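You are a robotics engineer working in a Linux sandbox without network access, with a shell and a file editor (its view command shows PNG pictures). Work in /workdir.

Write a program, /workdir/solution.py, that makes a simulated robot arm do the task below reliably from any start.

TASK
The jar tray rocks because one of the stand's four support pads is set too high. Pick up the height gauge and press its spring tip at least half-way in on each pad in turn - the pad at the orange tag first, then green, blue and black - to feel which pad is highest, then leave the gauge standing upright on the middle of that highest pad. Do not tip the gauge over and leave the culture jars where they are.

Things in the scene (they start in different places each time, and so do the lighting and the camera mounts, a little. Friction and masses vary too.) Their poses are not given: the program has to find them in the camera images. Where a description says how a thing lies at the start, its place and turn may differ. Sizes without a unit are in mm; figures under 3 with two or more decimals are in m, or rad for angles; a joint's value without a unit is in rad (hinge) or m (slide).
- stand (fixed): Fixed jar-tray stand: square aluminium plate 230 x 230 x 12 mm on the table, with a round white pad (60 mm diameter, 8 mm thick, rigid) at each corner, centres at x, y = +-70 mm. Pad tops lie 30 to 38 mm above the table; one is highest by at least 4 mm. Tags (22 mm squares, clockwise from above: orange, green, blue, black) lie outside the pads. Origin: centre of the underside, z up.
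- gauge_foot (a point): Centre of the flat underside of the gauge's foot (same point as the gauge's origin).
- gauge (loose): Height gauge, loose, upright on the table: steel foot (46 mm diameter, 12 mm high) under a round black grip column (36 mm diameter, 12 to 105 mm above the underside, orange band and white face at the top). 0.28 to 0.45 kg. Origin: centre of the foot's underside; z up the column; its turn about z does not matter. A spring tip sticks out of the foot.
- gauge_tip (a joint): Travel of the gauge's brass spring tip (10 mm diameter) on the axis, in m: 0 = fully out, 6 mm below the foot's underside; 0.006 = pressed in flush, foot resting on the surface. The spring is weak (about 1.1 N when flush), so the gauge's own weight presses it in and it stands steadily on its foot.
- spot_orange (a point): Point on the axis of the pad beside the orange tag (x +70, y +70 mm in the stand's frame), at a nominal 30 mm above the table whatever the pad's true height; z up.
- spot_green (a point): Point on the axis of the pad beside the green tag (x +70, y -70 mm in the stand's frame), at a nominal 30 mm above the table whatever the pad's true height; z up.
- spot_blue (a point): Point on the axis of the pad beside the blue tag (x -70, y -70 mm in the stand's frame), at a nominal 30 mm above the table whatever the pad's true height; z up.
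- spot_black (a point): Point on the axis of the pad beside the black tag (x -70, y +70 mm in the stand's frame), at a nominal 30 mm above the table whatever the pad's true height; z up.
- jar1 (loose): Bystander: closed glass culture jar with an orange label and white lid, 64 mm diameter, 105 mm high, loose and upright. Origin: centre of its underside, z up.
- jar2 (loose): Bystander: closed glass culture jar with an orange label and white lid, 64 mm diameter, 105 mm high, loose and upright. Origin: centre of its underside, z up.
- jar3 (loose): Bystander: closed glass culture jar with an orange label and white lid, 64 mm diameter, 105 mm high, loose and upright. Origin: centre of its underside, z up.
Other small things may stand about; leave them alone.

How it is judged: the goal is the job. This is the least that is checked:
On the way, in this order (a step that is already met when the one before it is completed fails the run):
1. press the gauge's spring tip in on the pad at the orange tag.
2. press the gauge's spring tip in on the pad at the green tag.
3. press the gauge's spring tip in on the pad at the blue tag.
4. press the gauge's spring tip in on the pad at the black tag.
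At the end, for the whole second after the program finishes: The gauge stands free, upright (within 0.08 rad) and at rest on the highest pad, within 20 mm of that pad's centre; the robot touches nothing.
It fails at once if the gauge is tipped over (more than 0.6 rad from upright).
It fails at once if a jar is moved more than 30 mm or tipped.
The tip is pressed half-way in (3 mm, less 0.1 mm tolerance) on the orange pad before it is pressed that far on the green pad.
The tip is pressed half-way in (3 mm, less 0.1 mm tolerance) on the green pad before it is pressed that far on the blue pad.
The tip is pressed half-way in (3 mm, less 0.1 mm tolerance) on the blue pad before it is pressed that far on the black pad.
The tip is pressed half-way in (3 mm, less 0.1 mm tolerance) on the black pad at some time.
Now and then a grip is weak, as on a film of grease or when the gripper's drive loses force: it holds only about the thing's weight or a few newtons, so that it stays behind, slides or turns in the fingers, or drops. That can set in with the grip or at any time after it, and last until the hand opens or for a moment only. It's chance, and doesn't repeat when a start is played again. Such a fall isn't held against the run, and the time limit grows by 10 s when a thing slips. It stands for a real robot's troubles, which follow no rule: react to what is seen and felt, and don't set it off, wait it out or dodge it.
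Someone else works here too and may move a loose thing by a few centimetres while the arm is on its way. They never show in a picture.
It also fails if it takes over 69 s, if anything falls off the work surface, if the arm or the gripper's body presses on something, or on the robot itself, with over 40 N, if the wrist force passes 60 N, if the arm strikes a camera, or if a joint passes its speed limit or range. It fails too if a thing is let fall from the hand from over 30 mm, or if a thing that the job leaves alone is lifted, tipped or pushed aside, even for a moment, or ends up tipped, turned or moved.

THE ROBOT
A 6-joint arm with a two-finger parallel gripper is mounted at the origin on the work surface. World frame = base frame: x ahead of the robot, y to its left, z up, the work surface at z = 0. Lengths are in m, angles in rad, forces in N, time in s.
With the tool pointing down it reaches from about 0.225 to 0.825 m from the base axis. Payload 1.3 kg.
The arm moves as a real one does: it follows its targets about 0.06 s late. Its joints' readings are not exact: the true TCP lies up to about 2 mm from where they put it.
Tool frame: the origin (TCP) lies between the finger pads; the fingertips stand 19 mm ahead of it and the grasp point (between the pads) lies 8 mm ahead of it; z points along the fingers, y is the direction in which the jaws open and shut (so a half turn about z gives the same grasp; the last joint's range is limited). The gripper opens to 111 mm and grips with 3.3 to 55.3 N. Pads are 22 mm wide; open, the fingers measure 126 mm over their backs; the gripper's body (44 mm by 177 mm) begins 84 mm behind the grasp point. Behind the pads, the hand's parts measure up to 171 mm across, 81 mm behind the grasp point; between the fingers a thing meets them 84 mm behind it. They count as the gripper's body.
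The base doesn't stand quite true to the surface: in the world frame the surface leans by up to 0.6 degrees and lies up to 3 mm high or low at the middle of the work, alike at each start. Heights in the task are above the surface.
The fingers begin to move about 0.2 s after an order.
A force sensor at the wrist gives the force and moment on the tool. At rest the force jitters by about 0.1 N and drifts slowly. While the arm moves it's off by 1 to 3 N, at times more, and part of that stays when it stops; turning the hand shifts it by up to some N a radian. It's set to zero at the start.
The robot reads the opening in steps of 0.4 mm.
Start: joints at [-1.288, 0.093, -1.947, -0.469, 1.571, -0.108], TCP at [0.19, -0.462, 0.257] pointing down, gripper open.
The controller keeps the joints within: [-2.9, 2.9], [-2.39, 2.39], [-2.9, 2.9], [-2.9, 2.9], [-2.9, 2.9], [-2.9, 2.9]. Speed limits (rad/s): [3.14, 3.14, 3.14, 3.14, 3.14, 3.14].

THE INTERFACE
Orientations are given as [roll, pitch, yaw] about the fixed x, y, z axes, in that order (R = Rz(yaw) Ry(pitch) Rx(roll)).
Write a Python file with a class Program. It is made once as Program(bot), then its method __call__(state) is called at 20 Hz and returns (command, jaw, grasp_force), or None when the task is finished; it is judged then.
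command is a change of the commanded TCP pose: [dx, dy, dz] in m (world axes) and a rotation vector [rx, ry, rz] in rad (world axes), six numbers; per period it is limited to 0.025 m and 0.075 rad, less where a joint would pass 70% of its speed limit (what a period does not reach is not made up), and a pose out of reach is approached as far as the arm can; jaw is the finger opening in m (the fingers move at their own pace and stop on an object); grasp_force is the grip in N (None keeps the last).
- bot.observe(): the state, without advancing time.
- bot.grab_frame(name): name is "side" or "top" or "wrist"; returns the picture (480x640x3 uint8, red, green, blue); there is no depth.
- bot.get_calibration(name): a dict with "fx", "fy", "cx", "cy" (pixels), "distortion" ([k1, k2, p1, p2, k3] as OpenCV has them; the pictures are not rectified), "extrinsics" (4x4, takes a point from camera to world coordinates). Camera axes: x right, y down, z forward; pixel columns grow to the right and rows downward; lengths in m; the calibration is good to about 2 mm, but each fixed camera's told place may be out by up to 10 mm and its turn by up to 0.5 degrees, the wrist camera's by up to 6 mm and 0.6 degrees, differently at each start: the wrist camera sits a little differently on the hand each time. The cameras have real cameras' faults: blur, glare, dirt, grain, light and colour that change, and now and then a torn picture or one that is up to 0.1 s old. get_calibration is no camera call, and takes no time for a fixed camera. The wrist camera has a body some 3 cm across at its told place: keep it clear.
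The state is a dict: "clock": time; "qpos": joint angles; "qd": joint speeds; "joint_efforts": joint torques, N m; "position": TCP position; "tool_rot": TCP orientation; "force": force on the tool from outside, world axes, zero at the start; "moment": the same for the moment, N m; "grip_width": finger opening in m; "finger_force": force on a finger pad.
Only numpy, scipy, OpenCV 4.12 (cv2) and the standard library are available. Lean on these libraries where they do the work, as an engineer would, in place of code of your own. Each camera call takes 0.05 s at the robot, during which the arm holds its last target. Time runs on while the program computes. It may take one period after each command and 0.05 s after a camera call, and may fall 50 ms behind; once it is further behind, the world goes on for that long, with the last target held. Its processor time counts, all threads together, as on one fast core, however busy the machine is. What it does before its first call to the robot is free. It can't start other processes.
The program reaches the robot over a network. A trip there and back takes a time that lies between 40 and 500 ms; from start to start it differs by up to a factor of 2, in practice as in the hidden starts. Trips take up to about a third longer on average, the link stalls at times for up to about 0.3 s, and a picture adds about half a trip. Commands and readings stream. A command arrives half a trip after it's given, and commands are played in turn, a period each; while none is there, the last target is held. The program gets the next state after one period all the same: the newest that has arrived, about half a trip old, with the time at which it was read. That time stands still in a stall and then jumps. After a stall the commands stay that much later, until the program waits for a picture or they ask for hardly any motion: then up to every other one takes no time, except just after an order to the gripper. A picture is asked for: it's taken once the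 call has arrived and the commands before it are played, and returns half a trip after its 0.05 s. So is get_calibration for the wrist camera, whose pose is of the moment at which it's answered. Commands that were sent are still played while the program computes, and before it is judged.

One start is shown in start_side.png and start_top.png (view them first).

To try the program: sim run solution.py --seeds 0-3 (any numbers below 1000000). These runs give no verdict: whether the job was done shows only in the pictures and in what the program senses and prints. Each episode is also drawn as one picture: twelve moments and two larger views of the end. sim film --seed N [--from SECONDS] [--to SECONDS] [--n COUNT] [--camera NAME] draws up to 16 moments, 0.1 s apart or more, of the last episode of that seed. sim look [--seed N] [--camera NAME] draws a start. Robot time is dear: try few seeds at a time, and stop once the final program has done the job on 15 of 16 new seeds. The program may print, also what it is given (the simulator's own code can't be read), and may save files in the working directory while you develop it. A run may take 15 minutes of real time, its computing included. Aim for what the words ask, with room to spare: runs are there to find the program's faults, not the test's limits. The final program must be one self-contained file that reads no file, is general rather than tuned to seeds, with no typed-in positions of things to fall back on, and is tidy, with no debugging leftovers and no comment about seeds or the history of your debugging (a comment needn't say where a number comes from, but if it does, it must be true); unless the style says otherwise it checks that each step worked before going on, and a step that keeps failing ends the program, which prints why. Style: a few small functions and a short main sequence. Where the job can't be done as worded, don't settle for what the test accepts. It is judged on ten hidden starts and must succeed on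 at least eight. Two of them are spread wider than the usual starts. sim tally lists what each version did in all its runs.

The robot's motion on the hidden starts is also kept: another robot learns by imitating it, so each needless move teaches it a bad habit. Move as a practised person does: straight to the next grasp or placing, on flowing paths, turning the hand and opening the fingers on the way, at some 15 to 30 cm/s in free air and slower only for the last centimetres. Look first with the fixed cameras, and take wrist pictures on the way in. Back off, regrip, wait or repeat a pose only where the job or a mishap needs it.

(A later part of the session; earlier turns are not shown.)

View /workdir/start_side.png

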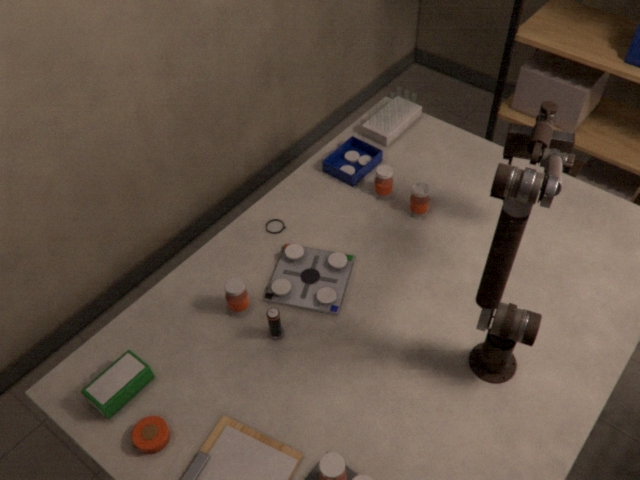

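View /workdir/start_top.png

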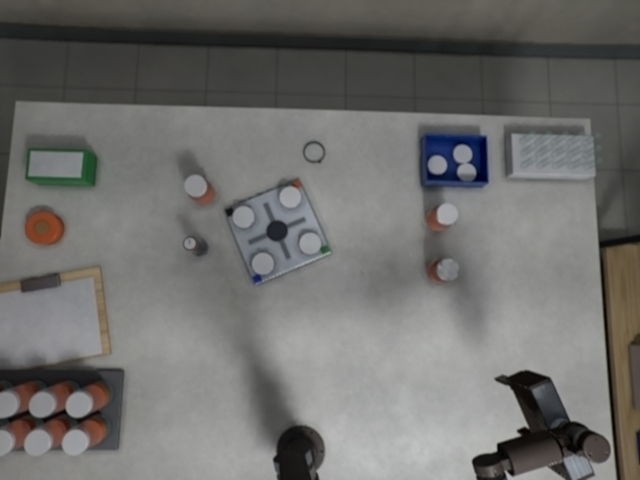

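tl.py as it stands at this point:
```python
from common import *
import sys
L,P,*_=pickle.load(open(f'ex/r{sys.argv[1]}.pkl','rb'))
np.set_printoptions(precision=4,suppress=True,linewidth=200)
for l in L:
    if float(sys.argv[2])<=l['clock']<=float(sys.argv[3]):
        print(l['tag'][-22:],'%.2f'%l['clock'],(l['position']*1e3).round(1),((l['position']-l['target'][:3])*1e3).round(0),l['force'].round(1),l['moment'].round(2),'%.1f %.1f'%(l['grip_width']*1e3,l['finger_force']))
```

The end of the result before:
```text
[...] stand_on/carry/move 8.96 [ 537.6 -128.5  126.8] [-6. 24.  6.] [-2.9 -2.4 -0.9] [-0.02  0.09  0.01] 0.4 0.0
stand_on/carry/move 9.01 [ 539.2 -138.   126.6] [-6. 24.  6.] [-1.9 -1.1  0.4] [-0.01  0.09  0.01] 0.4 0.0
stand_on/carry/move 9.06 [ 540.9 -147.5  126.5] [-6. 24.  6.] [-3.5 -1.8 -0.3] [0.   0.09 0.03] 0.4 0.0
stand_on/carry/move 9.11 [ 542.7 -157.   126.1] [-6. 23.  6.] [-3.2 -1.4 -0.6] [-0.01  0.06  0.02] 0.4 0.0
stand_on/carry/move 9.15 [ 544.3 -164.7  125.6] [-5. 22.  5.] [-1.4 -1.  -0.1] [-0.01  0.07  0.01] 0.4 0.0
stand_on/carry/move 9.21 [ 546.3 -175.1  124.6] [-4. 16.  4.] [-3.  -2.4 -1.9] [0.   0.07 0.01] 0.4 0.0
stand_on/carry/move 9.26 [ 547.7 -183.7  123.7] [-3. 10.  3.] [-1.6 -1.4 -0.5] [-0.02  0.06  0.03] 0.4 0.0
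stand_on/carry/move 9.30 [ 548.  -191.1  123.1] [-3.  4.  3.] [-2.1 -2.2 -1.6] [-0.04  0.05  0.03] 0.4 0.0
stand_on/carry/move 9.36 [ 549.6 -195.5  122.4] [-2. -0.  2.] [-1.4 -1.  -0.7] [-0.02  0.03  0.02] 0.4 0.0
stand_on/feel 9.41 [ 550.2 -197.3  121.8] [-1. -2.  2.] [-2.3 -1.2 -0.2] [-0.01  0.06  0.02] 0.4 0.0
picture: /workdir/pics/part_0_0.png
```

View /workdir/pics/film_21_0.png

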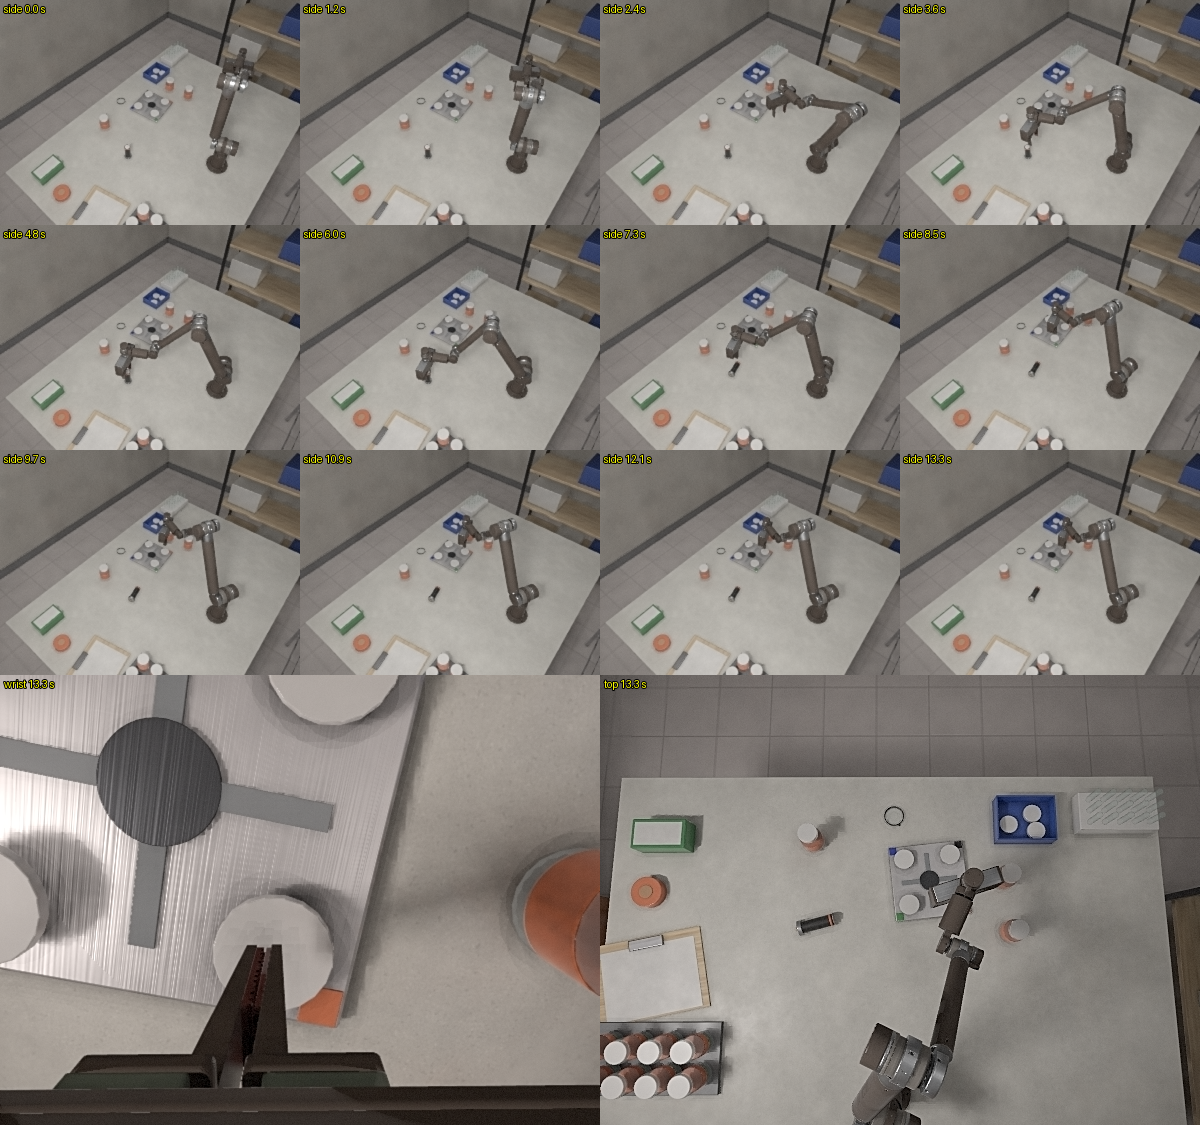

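```bash
cd /workdir; python3 tl.py 2207403 5.6 14.5; for f in 2207402 2207377; do python3 tl.py $f 6 30 | awk '{print $NF}' | sort | uniq -c | tr '\n' ' '; echo; done
```

```text
pick_up/wait 5.64 [511.3 343.6  58.7] [ 2. -1.  1.] [-0.1  0.8 -0.4] [ 0.03  0.   -0.01] 69.9 0.0
pick_up/wait 5.69 [511.2 343.6  58.6] [ 1. -1.  1.] [-0.1  0.7 -0.6] [ 0.02 -0.01  0.  ] 69.9 0.0
pick_up/wait 5.74 [511.2 343.6  58.5] [ 1. -1.  1.] [-0.1  0.5 -0.5] [ 0.03  0.02 -0.02] 69.9 0.0
pick_up/wait 5.79 [511.3 343.6  58.7] [ 1. -1.  1.] [-0.1  0.6 -0.4] [ 0.02 -0.   -0.01] 67.5 0.0
pick_up/wait 5.84 [511.2 343.6  58.6] [ 1. -1.  1.] [-0.3  0.6 -0.3] [ 0.02 -0.   -0.01] 61.4 0.0
pick_up/wait 5.89 [511.2 343.7  58.6] [ 1. -1.  1.] [-0.1  0.3 -0.4] [ 0.01 -0.    0.01] 54.0 0.0
pick_up/wait 5.94 [511.1 343.9  58.7] [ 1. -1.  1.] [-0.4  0.4 -0.4] [ 0.01 -0.   -0.  ] 46.3 0.0
pick_up/wait 5.99 [510.8 344.3  58.6] [ 1. -1.  1.] [ 1.  -0.7 -0.8] [ 0.11 -0.06 -0.  ] 38.6 1.2
stand_on/carry/move 6.04 [510.2 345.3  58.6] [0. 0. 0.] [-0.   1.3 -0.5] [ 0.05 -0.06  0.01] 35.1 45.0
stand_on/carry/move 6.22 [510.2 345.4  58.6] [ 0.  0. -0.] [ 0.4  1.1 -0.9] [ 0.05 -0.08  0.02] 35.1 45.0
stand_on/carry/move 6.28 [510.2 345.4  58.6] [ 0.  0. -2.] [ 0.4  1.  -1. ] [ 0.07 -0.08  0.01] 35.1 45.0
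stand_on/carry/move 6.33 [510.2 345.4  58.6] [ 0.  0. -5.] [ 0.4  1.  -0.9] [ 0.07 -0.07  0.  ] 35.1 45.0
stand_on/carry/move 6.38 [510.2 345.4  58.6] [ 0.  0. -9.] [ 0.5  1.1 -0.9] [ 0.08 -0.08  0.01] 35.1 45.0
stand_on/carry/move 6.42 [510.  345.3  58.6] [  0.   0. -14.] [0.9 1.2 0.1] [ 0.14 -0.21 -0.  ] 35.1 45.0
stand_on/carry/move 6.47 [509.1 344.7  58.6] [ -1.  -0. -19.] [ 1.7  2.1 -0.5] [ 0.22 -0.33  0.01] 35.1 45.0
stand_on/carry/move 6.53 [506.7 343.1  59. ] [ -3.  -2. -24.] [ 0.3 -0.4 -4.6] [0.03 0.   0.  ] 35.1 45.0
stand_on/carry/move 6.58 [505.4 342.2  61.7] [ -4.  -3. -27.] [ 0.2  0.3 -6.1] [ 0.02 -0.01  0.01] 35.1 45.0
stand_on/carry/move 6.62 [505.  341.8  67.2] [ -5.  -3. -27.] [-1.1 -0.6 -4.8] [0.01 0.01 0.01] 35.1 45.0
stand_on/carry/move 6.67 [505.5 341.8  73.8] [ -4.  -3. -26.] [-0.8  0.  -5.6] [ 0.   -0.    0.01] 35.1 45.0
stand_on/carry/move 6.72 [506.6 342.2  81.2] [ -3.  -3. -24.] [ 1.   1.8 -5. ] [ 0.03 -0.02 -0.01] 35.1 45.0
stand_on/carry/move 6.78 [507.8 342.7  88.7] [ -2.  -1. -21.] [ 0.9  1.5 -4.4] [ 0.05 -0.03 -0.  ] 35.1 45.0
stand_on/carry/move 6.83 [508.7 343.1  95.8] [ -1.   2. -18.] [ 1.6  1.  -3.3] [ 0.03 -0.03 -0.  ] 35.1 45.0
stand_on/carry/move 6.88 [509.1 343.3 102.3] [ -1.   7. -15.] [ 0.8  0.4 -2.1] [ 0.05 -0.03  0.01] 35.1 45.0
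stand_on/carry/move 6.92 [509.1 343.3 108.2] [ -1.  15. -11.] [ 0.6  0.5 -2.5] [ 0.06 -0.06 -0.01] 35.1 45.0
stand_on/carry/move 6.97 [508.5 343.  113.2] [-2. 23. -6.] [-0.6  0.1 -4.1] [ 0.04 -0.   -0.02] 35.1 45.0
stand_on/carry/move 7.03 [508.1 342.7 117.8] [-3. 32. -2.] [ 0.3  1.4 -4.7] [0.04 0.01 0.01] 35.1 45.0
stand_on/carry/move 7.08 [507.6 341.7 122.4] [-4. 41.  2.] [-0.7  4.3 -3. ] [0.47 0.1  0.  ] 35.1 45.0
stand_on/carry/move 7.12 [508.4 333.  124.2] [-4. 42.  4.] [ 1.4  3.1 -2.1] [ 0.28  0.03 -0.01] 35.1 45.0
stand_on/carry/move 7.17 [510.  318.8 122.9] [-2. 38.  3.] [ 1.2  0.6 -3.9] [ 0.03 -0.03 -0.01] 35.1 45.0
stand_on/carry/move 7.22 [511.6 304.4 121.3] [-1. 33.  1.] [-0.1  0.6 -4.4] [0.01 0.03 0.  ] 35.1 45.0
stand_on/carry/move 7.28 [513.8 290.5 120.8] [ 1. 29.  0.] [ 0.  -1.4 -2.6] [ 0.03  0.01 -0.  ] 35.1 45.0
stand_on/carry/move 7.33 [516.2 277.3 121.3] [ 3. 26.  1.] [-0.3 -1.4 -4.3] [-0.24 -0.15  0.02] 35.1 45.0
stand_on/carry/move 7.38 [516.3 268.2 121.8] [ 2. 27.  1.] [-0.5  0.8 -3.1] [ 0.03 -0.01  0.01] 35.1 45.0
stand_on/carry/move 7.42 [515.6 260.6 122. ] [ 1. 29.  1.] [-0.6 -1.  -4.4] [ 0.05 -0.01 -0.  ] 35.1 45.0
stand_on/carry/move 7.47 [515.3 252.2 122. ] [ 0. 31.  1.] [ 0.2  0.5 -3.8] [ 0.18  0.03 -0.01] 35.1 45.0
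stand_on/carry/move 7.53 [515.6 241.9 122.2] [ 0. 30.  1.] [ 1.   1.  -3.2] [ 0.01  0.   -0.  ] 35.1 45.0
stand_on/carry/move 7.58 [516.1 232.  122.5] [ 0. 30.  1.] [ 0.9  0.2 -3. ] [ 0.02 -0.02  0.  ] 35.1 45.0
stand_on/carry/move 7.62 [516.5 222.1 122.7] [ 1. 30.  1.] [ 0.4 -0.1 -3.5] [ 0.04 -0.    0.01] 35.1 45.0
stand_on/carry/move 7.67 [516.9 212.2 122.9] [ 1. 30.  1.] [ 0.8  0.  -3.6] [ 0.03 -0.    0.01] 35.1 45.0
stand_on/carry/move 7.72 [517.3 202.3 123.1] [ 1. 30.  1.] [-0.4 -0.4 -5.7] [ 0.04 -0.01  0.  ] 35.1 45.0
stand_on/carry/move 7.78 [517.7 192.3 123.3] [ 1. 30.  1.] [-1.1  1.5 -4.9] [ 0.02  0.   -0.  ] 35.1 45.0
stand_on/carry/move 7.83 [518.1 182.3 123.5] [ 1. 30.  1.] [-1.4 -0.8 -3.1] [ 0.05 -0.02  0.  ] 35.1 45.0
stand_on/carry/move 7.88 [518.5 172.4 123.7] [ 1. 30.  1.] [-0.8 -0.3 -3.6] [ 0.02 -0.02 -0.02] 35.1 45.0
stand_on/carry/move 7.92 [518.9 162.5 123.9] [ 1. 30.  1.] [-0.8  0.1 -3.2] [ 0.03 -0.    0.01] 35.1 45.0
stand_on/carry/move 7.97 [519.3 152.6 124.1] [ 0. 30.  1.] [-0.9  0.4 -3.4] [ 0.03 -0.01 -0.01] 35.1 45.0
stand_on/carry/move 8.03 [519.6 142.7 124.2] [ 0. 30.  1.] [-0.5  0.6 -3.4] [ 0.03  0.   -0.01] 35.1 45.0
stand_on/carry/move 8.07 [520.  132.8 124.4] [ 0. 30.  1.] [-0.9  1.2 -2.7] [ 0.03 -0.01 -0.02] 35.1 45.0
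stand_on/carry/move 8.12 [520.4 122.9 124.6] [ 0. 30.  1.] [ 0.4  1.  -2.5] [ 0.04 -0.02  0.  ] 35.1 45.0
stand_on/carry/move 8.18 [520.7 113.  124.8] [ 0. 30.  2.] [-0.1  0.2 -3.7] [ 0.03 -0.02  0.  ] 35.1 45.0
stand_on/carry/move 8.22 [521.1 103.1 124.9] [ 0. 30.  2.] [-0.6  0.1 -3.6] [ 0.04 -0.01  0.  ] 35.1 45.0
stand_on/carry/move 8.28 [521.5  93.3 125. ] [ 0. 30.  2.] [-0.9  0.6 -4.1] [0.04 0.   0.01] 35.1 45.0
stand_on/carry/move 8.32 [521.9  83.4 125.1] [ 0. 30.  2.] [-0.2  0.7 -4. ] [ 0.05 -0.02 -0.01] 35.1 45.0
stand_on/carry/move 8.38 [522.2  73.5 125.1] [ 0. 30.  2.] [-0.5  0.8 -4.5] [ 0.03 -0.03  0.01] 35.1 45.0
stand_on/carry/move 8.43 [522.6  63.6 125. ] [ 0. 30.  2.] [ 1.  -0.5 -4.2] [ 0.03 -0.    0.01] 35.1 45.0
stand_on/carry/move 8.47 [522.9  53.7 124.8] [ 0. 30.  2.] [ 1.6 -0.8 -3.2] [ 0.02 -0.01  0.01] 35.1 45.0
stand_on/carry/move 8.53 [523.3  43.8 124.7] [ 0. 30.  2.] [ 1.  -0.1 -3.9] [ 0.03 -0.    0.  ] 35.1 45.0
stand_on/carry/move 8.57 [523.6  34.  124.5] [ 0. 30.  2.] [ 0.3 -0.4 -5.4] [ 0.04 -0.02  0.  ] 35.1 45.0
stand_on/carry/move 8.62 [524.   24.1 124.4] [ 0. 30.  2.] [ 0.1  0.3 -5.3] [ 0.03 -0.01  0.01] 35.1 45.0
stand_on/carry/move 8.68 [524.3  14.3 124.3] [-0. 30.  3.] [ 0.5  1.3 -3.8] [ 0.03 -0.01 -0.  ] 35.1 45.0
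stand_on/carry/move 8.72 [524.6   4.4 124.4] [-0. 30.  3.] [ 2.2  0.2 -6. ] [ 0.06 -0.03 -0.  ] 35.1 45.0
stand_on/carry/move 8.78 [524.7  -5.4 124.5] [-0. 30.  3.] [-0.1 -0.3 -4.4] [ 0.03 -0.03 -0.01] 35.1 45.0
stand_on/carry/move 8.82 [524.4 -15.1 124.4] [-1. 30.  3.] [-0.7 -0.2 -4.2] [ 0.02 -0.01 -0.  ] 35.1 45.0
stand_on/carry/move 8.88 [524.1 -24.8 124.4] [-2. 30.  3.] [ 0.1 -0.1 -4.5] [ 0.04 -0.01  0.  ] 35.1 45.0
stand_on/carry/move 8.93 [523.6 -34.5 124.5] [-3. 30.  4.] [-0.3  1.  -4.4] [ 0.02 -0.01  0.  ] 35.1 45.0
stand_on/carry/move 8.97 [523.2 -44.2 124.6] [-4. 30.  4.] [-0.5  0.2 -4.4] [0.03 0.06 0.  ] 35.1 45.0
stand_on/carry/move 9.03 [523.8 -54.  125.2] [-3. 31.  5.] [-1.  -0.3 -4.4] [0.04 0.02 0.02] 35.1 45.0
stand_on/carry/move 9.07 [524.6 -63.8 125.8] [-3. 31.  5.] [-0.4 -0.1 -4.1] [ 0.04 -0.01  0.  ] 35.1 45.0
stand_on/carry/move 9.12 [525.3 -73.6 126. ] [-3. 31.  6.] [ 0.6 -0.5 -4.1] [ 0.04 -0.02  0.  ] 35.1 45.0
stand_on/carry/move 9.18 [525.6 -83.3 125.8] [-3. 31.  6.] [ 0.4  0.8 -5.1] [ 0.03 -0.02 -0.  ] 35.1 45.0
stand_on/carry/move 9.22 [525.9 -93.  125.6] [-3. 31.  6.] [ 1.   0.7 -6.3] [ 0.04 -0.   -0.  ] 35.1 45.0
stand_on/carry/move 9.28 [ 526.2 -102.9  125.4] [-3. 31.  6.] [ 0.2  0.2 -5.2] [ 0.02  0.   -0.  ] 35.1 45.0
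stand_on/carry/move 9.32 [ 526.6 -112.7  125.3] [-3. 31.  6.] [ 0.8  1.  -4.1] [ 0.03  0.   -0.01] 35.1 45.0
stand_on/carry/move 9.38 [ 527.  -122.6  125.2] [-3. 30.  6.] [ 0.3  0.5 -3.3] [ 0.02 -0.02  0.01] 35.1 45.0
stand_on/carry/move 9.43 [ 527.4 -132.4  125.1] [-3. 27.  6.] [ 0.4  1.5 -3.2] [ 0.04 -0.01  0.  ] 35.1 45.0
stand_on/carry/move 9.47 [ 527.7 -142.2  124.9] [-3. 22.  6.] [ 1.2  0.7 -4.2] [ 0.01 -0.   -0.01] 35.1 45.0
stand_on/carry/move 9.53 [ 527.9 -151.7  124.8] [-3. 15.  5.] [-0.3 -0.4 -5.3] [ 0.02 -0.02  0.  ] 35.1 45.0
stand_on/carry/move 9.57 [ 528.  -161.   124.5] [-2.  7.  5.] [ 1.3 -1.6 -4.8] [ 0.01 -0.08 -0.01] 35.1 45.0
stand_on/carry/move 9.62 [ 527.4 -168.4  124.1] [-3.  0.  5.] [-1.  -2.8 -4.7] [-0.41  0.12  0.01] 35.1 45.0
stand_on/feel 9.62 [ 527.4 -168.4  124.1] [-3.  0.  5.] [-1.  -2.8 -4.7] [-0.41  0.12  0.01] 35.1 45.0
stand_on/feel 9.94 [ 530.5 -169.   120.3] [-0. -1.  1.] [-0.2  0.2 -4.5] [ 0.03 -0.03  0.01] 35.1 45.0
stand_on/feel 9.99 [ 530.6 -169.1  120.1] [ 0. -0.  1.] [-0.2  0.5 -4.2] [ 0.04 -0.03 -0.01] 35.1 45.0
stand_on/feel 10.04 [ 530.6 -169.1  120. ] [ 1. -0.  1.] [-0.2  0.7 -4.1] [ 0.03 -0.03 -0.01] 35.1 45.0
stand_on/feel 10.09 [ 530.7 -169.   119.9] [2. 0. 2.] [ 0.1  0.4 -4.2] [ 0.03 -0.   -0.01] 35.1 45.0
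stand_on/feel 10.14 [ 530.7 -168.9  119.7] [3. 1. 3.] [-0.   0.5 -4.4] [ 0.03 -0.01 -0.  ] 35.1 45.0
stand_on/feel 10.19 [ 530.7 -168.9  119.4] [4. 2. 4.] [-0.3  0.3 -4.3] [ 0.02 -0.02 -0.  ] 35.1 45.0
stand_on/feel 10.24 [ 530.9 -168.8  119.2] [6. 3. 6.] [-0.6  0.1 -4.4] [0.06 0.01 0.  ] 35.1 45.0
stand_on/feel 10.29 [ 531.7 -169.1  119.4] [9. 4. 8.] [ 0.8 -0.1 -4.2] [-0.   -0.09  0.  ] 35.1 45.0
stand_on/feel 10.34 [ 531.4 -169.4  118.9] [10.  5.  9.] [ 0.7  0.5 -3.1] [ 0.03 -0.09 -0.01] 35.1 45.0
stand_on/feel 10.39 [ 529.5 -169.5  116.6] [9. 5. 8.] [-0.3  0.5 -3.7] [ 0.02 -0.03  0.01] 35.1 45.0
stand_on/feel 10.44 [ 526.9 -169.4  113.7] [7. 6. 6.] [-0.4  0.8 -4.7] [ 0.08  0.03 -0.01] 35.1 45.0
stand_on/feel 10.49 [ 525.  -169.9  111.6] [6. 6. 5.] [-0.7  0.8 -4.6] [ 0.06  0.03 -0.  ] 35.1 45.0
stand_on/feel 10.54 [ 523.6 -171.1  110.1] [5. 5. 5.] [ 0.1  1.3 -4.5] [ 0.1  -0.02 -0.01] 35.1 45.0
stand_on/feel 10.59 [ 522.1 -173.1  108.7] [3. 3. 4.] [-0.2  0.5 -4.3] [ 0.01 -0.01  0.01] 35.1 45.0
stand_on/feel 10.64 [ 520.7 -175.   107.3] [2. 1. 4.] [ 0.4  0.7 -5.1] [ 0.02 -0.    0.01] 35.1 45.0
stand_on/feel 10.69 [ 519.7 -176.6  106.1] [ 1. -1.  4.] [ 0.6  1.6 -4.1] [ 0.02  0.   -0.02] 35.1 45.0
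stand_on/feel 10.74 [ 519.1 -178.   105.2] [ 0. -2.  4.] [ 0.4  0.7 -4.2] [ 0.03 -0.01 -0.  ] 35.1 45.0
stand_on/feel 10.79 [ 518.7 -179.2  104.4] [-0. -3.  4.] [-0.   0.3 -4.1] [ 0.02 -0.02 -0.01] 35.1 45.0
stand_on/feel 10.84 [ 518.3 -180.2  103.5] [-1. -5.  4.] [-0.3 -0.3 -4.1] [ 0.02 -0.03  0.  ] 35.1 45.0
stand_on/feel 10.89 [ 517.9 -181.1  102.6] [-1. -5.  4.] [-0.4  0.3 -3.4] [ 0.01 -0.02  0.  ] 35.1 45.0
stand_on/feel 10.94 [ 518.  -180.4  101.6] [-1. -5.  3.] [-0.3  0.1 -3.9] [ 0.05  0.   -0.01] 35.1 45.0
stand_on/feel 10.99 [ 518.7 -178.8  100.7] [-0. -3.  3.] [ 0.2  0.3 -4. ] [ 0.04 -0.03  0.  ] 35.1 45.0
stand_on/feel 11.04 [ 519.2 -177.8   99.8] [ 0. -2.  3.] [ 0.3  1.  -3.9] [ 0.13 -0.05  0.  ] 35.1 45.0
stand_on/feel 11.09 [ 518.9 -178.1   98.9] [-0. -2.  3.] [-0.4  0.6 -3.8] [0.03 0.01 0.  ] 35.1 45.0
stand_on/feel 11.14 [ 518.8 -178.2   98. ] [-0. -2.  3.] [-0.2  0.7 -4.2] [ 0.01 -0.01  0.01] 35.1 45.0
stand_on/feel 11.19 [ 518.9 -178.    97.1] [-0. -2.  3.] [-0.2  0.5 -3.5] [ 0.03  0.01 -0.01] 35.1 45.0
stand_on/feel 11.24 [ 519.  -177.7   96.4] [ 0. -2.  3.] [-0.3  0.3 -3.4] [ 0.02  0.   -0.02] 35.1 45.0
stand_on/feel 11.29 [ 519.2 -177.5   95.6] [ 0. -2.  4.] [-0.4  0.8 -3.2] [ 0.01  0.01 -0.01] 35.1 45.0
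stand_on/feel 11.34 [ 519.3 -177.4   94.8] [ 0. -2.  4.] [-0.4  0.4 -3.4] [0.02 0.   0.01] 35.1 45.0
stand_on/feel 11.39 [ 519.3 -177.4   94. ] [ 0. -2.  4.] [-0.4  0.  -3.2] [ 0.02  0.01 -0.01] 35.1 45.0
stand_on/feel 11.44 [ 519.3 -177.3   93.1] [ 0. -2.  4.] [-0.1  0.4 -2.9] [0.02 0.02 0.01] 35.1 45.0
stand_on/feel 11.49 [ 519.3 -177.3   92.3] [ 0. -2.  4.] [-0.3  0.2 -3.1] [ 0.02  0.01 -0.01] 35.1 45.0
stand_on/carry/move 11.54 [ 519.4 -177.3   91.4] [ 0. -2.  3.] [-1.   0.5 -0.1] [0.12 0.23 0.  ] 35.1 45.0
stand_on/carry/move 11.72 [ 520.7 -177.5   91.4] [ 2. -2.  2.] [-2.1  1.1  3.9] [0.25 0.54 0.03] 35.1 45.0
stand_on/carry/move 11.78 [ 520.7 -177.6   91.4] [ 2. -2.  1.] [-2.1  1.1  4.1] [0.27 0.56 0.03] 35.1 45.0
stand_on/carry/move 11.82 [ 520.7 -177.6   91.4] [ 2. -2. -2.] [-2.1  0.8  4.2] [0.25 0.56 0.02] 35.1 45.0
stand_on/carry/move 11.88 [ 520.7 -177.6   91.4] [ 2. -2. -6.] [-1.9  0.9  4. ] [0.23 0.55 0.06] 35.1 45.0
stand_on/carry/move 11.93 [ 520.7 -177.6   91.4] [  2.  -2. -10.] [-0.3  0.1  4. ] [0.05 0.14 0.02] 35.1 45.0
stand_on/carry/move 11.97 [ 520.1 -177.3   91.3] [  1.  -2. -15.] [ 3.1 -0.8  2.6] [-0.21 -0.49 -0.  ] 35.1 45.0
stand_on/carry/move 12.03 [ 517.4 -175.7   91.4] [ -1.  -1. -20.] [ 0.7  0.1 -1.4] [-0.07 -0.23 -0.1 ] 35.1 45.0
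stand_on/carry/move 12.07 [ 514.4 -173.8   92. ] [ -3.  -1. -23.] [-0.   1.3 -4.6] [0.04 0.02 0.02] 35.1 45.0
stand_on/carry/move 12.12 [ 512.9 -172.6   95.2] [ -2.  -4. -22.] [-0.1  0.8 -6.4] [0.07 0.04 0.01] 35.1 45.0
stand_on/carry/move 12.18 [ 513.4 -172.3  101.1] [  2.  -9. -18.] [ 0.4  0.8 -5.5] [ 0.02 -0.03  0.01] 35.1 45.0
stand_on/carry/move 12.22 [ 514.  -171.9  107.9] [  7. -15. -13.] [ 2.2 -1.4 -3.3] [-0.07 -0.09  0.  ] 35.1 45.0
stand_on/carry/move 12.28 [ 514.3 -169.8  113.9] [ 12. -20.  -7.] [ 0.5 -1.3 -4. ] [-0.01  0.02 -0.  ] 35.1 45.0
stand_on/carry/move 12.32 [ 514.1 -166.1  119.4] [ 16. -24.  -2.] [ 1.8 -0.4 -2.4] [-0.1  -0.21 -0.  ] 35.1 45.0
stand_on/carry/move 12.38 [ 510.7 -160.   122.2] [ 18. -25.   0.] [ 0.6  0.  -2.8] [-0.07 -0.1  -0.01] 35.1 45.0
stand_on/carry/move 12.43 [ 505.2 -152.1  121.9] [ 17. -25.  -1.] [-0.2  1.5 -3.5] [ 0.03  0.   -0.01] 35.1 45.0
stand_on/carry/move 12.47 [ 499.8 -144.1  121.6] [ 16. -24.  -1.] [-0.3 -0.6 -4.3] [0.04 0.03 0.01] 35.1 45.0
stand_on/carry/move 12.53 [ 495.3 -136.3  122.3] [ 16. -24.  -0.] [ 0.4 -0.8 -4.9] [ 0.03 -0.01  0.  ] 35.1 45.0
stand_on/carry/move 12.57 [ 491.  -128.7  123.1] [ 17. -24.   1.] [ 0.9  0.5 -4.8] [ 0.03 -0.02 -0.01] 35.1 45.0
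stand_on/carry/move 12.62 [ 486.5 -121.   123.6] [ 17. -24.   2.] [-0.4 -1.1 -3.2] [ 0.02 -0.04 -0.01] 35.1 45.0
stand_on/carry/move 12.68 [ 481.8 -113.3  123.7] [ 17. -23.   2.] [-0.3  0.4 -3.3] [ 0.03 -0.01 -0.01] 35.1 45.0
stand_on/carry/move 12.72 [ 477.1 -105.7  123.5] [ 17. -23.   2.] [ 1.6 -0.3 -2.9] [ 0.04 -0.02 -0.  ] 35.1 45.0
stand_on/carry/move 12.78 [472.4 -98.2 123.3] [ 17. -23.   3.] [ 1.   1.6 -3.8] [ 0.04 -0.02 -0.01] 35.1 45.0
stand_on/carry/move 12.82 [467.6 -90.8 122.9] [ 16. -22.   3.] [ 0.4  1.9 -3.3] [ 0.03 -0.02 -0.01] 35.1 45.0
stand_on/carry/move 12.88 [462.9 -83.3 122.4] [ 15. -20.   3.] [-0.5  2.5 -3. ] [ 0.02 -0.   -0.  ] 35.1 45.0
stand_on/carry/move 12.93 [458.2 -75.9 121.9] [ 13. -16.   2.] [-1.1  1.  -4.2] [0.03 0.02 0.  ] 35.1 45.0
stand_on/carry/move 12.97 [454.  -68.8 121.5] [ 10. -11.   2.] [ 0.   0.3 -4.4] [ 0.06  0.03 -0.02] 35.1 45.0
stand_on/carry/move 13.03 [450.5 -62.  121.1] [ 7. -5.  2.] [-1.1  1.1 -3.5] [ 0.05  0.05 -0.  ] 35.1 45.0
stand_on/carry/move 13.07 [448.1 -55.6 120.8] [5. 1. 1.] [-0.2  0.7 -4. ] [ 0.04  0.05 -0.01] 35.1 45.0
stand_on/feel 13.12 [446.6 -50.5 120.5] [3. 6. 1.] [ 0.1  4.7 -3.3] [ 0.63 -0.04 -0.02] 35.1 45.0
stand_on/feel 13.18 [445.1 -52.7 120.3] [2. 4. 1.] [-0.4  0.5 -4.3] [0.03 0.03 0.  ] 35.1 45.0
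stand_on/feel 13.22 [444.2 -56.3 120.3] [1. 0. 2.] [-0.2 -0.1 -4.5] [-0.08  0.   -0.  ] 35.1 45.0
stand_on/feel 13.28 [444.2 -57.5 120.3] [ 1. -1.  3.] [-0.   1.3 -3.9] [ 0.04 -0.01 -0.01] 35.1 45.0
stand_on/feel 13.32 [444.3 -57.9 120.3] [ 1. -1.  5.] [ 0.4  0.5 -4.4] [ 0.01 -0.05 -0.  ] 35.1 45.0
stand_on/feel 13.38 [444.1 -58.2 120.5] [ 1. -2.  7.] [-0.2 -0.1 -4.1] [-0.09  0.05  0.02] 35.1 45.0
stand_on/feel 13.43 [444.6 -56.9 120.6] [ 1. -0.  9.] [-0.3  0.2 -4. ] [ 0.03  0.02 -0.  ] 35.1 45.0
stand_on/feel 13.47 [445.5 -55.6 120.1] [ 2.  1. 11.] [ 0.5  0.5 -3.3] [ 0.03 -0.03 -0.02] 35.1 45.0
stand_on/feel 13.53 [445.7 -54.8 118.1] [ 2.  2. 11.] [ 0.6  1.4 -3.6] [ 0.1  -0.07 -0.01] 35.1 45.0
stand_on/feel 13.57 [444.9 -55.3 115.2] [1. 1. 9.] [-0.4  0.4 -4.7] [0.03 0.01 0.01] 35.1 45.0
stand_on/feel 13.62 [444.3 -55.5 112.3] [1. 1. 7.] [-0.1 -0.3 -3.9] [0.06 0.02 0.  ] 35.1 45.0
stand_on/feel 13.68 [444.2 -55.7 110.1] [1. 1. 6.] [ 0.5  0.4 -4.6] [0.03 0.01 0.  ] 35.1 45.0
stand_on/feel 13.72 [444.2 -55.7 108.4] [1. 1. 5.] [-0.2  0.4 -4.6] [ 0.04 -0.02 -0.  ] 35.1 45.0
stand_on/feel 13.78 [444.2 -55.7 106.9] [1. 1. 4.] [ 0.4  0.6 -4.2] [ 0.03 -0.02 -0.  ] 35.1 45.0
stand_on/feel 13.82 [444.2 -55.8 105.7] [1. 1. 4.] [ 0.2  0.  -4.4] [ 0.05 -0.01 -0.  ] 35.1 45.0
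stand_on/feel 13.88 [444.2 -56.  104.7] [1. 0. 4.] [ 0.1  0.5 -4.5] [ 0.04 -0.02  0.02] 35.1 45.0
stand_on/feel 13.93 [444.2 -56.2 103.7] [1. 0. 4.] [ 0.2  0.8 -3.9] [0.03 0.01 0.02] 35.1 45.0
stand_on/feel 13.97 [444.1 -56.4 102.7] [1. 0. 4.] [ 0.   0.7 -3.9] [ 0.01  0.01 -0.01] 35.1 45.0
stand_on/feel 14.03 [444.1 -56.4 101.7] [ 1. -0.  4.] [-0.3  0.4 -4.2] [ 0.03  0.01 -0.01] 35.1 45.0
stand_on/feel 14.07 [444.1 -56.5 100.9] [ 1. -0.  4.] [ 0.2  0.6 -3.7] [ 0.04  0.01 -0.01] 35.1 45.0
stand_on/feel 14.12 [444.2 -56.5 100. ] [ 1. -0.  4.] [ 0.2  0.7 -3.6] [ 0.04  0.02 -0.  ] 35.1 45.0
stand_on/feel 14.18 [444.2 -56.5  99.1] [ 1. -0.  4.] [ 0.3  0.6 -3.2] [ 0.03  0.01 -0.  ] 35.1 45.0
stand_on/feel 14.22 [444.2 -56.5  98.2] [ 1. -0.  4.] [-0.3  0.7 -3.4] [ 0.06  0.05 -0.  ] 35.1 45.0
stand_on/feel 14.28 [444.2 -56.5  97.4] [ 1. -0.  4.] [-0.3  0.8 -3.3] [0.06 0.04 0.02] 35.1 45.0
stand_on/feel 14.32 [444.2 -56.5  96.5] [ 1. -0.  4.] [ 0.1  1.2 -3.2] [ 0.07  0.05 -0.  ] 35.1 45.0
stand_on/feel 14.38 [444.5 -56.6  96.1] [ 1. -0.  4.] [-0.2  0.6 -1.8] [0.11 0.11 0.  ] 35.1 45.0
stand_on/carry/move 14.43 [445.4 -56.7  96.1] [ 2. -0.  4.] [-1.4  0.8  3.4] [0.26 0.49 0.03] 35.1 45.0
     21 0.0       1 19.7     360 45.0 
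     21 0.0       1 20.5     276 45.0
```

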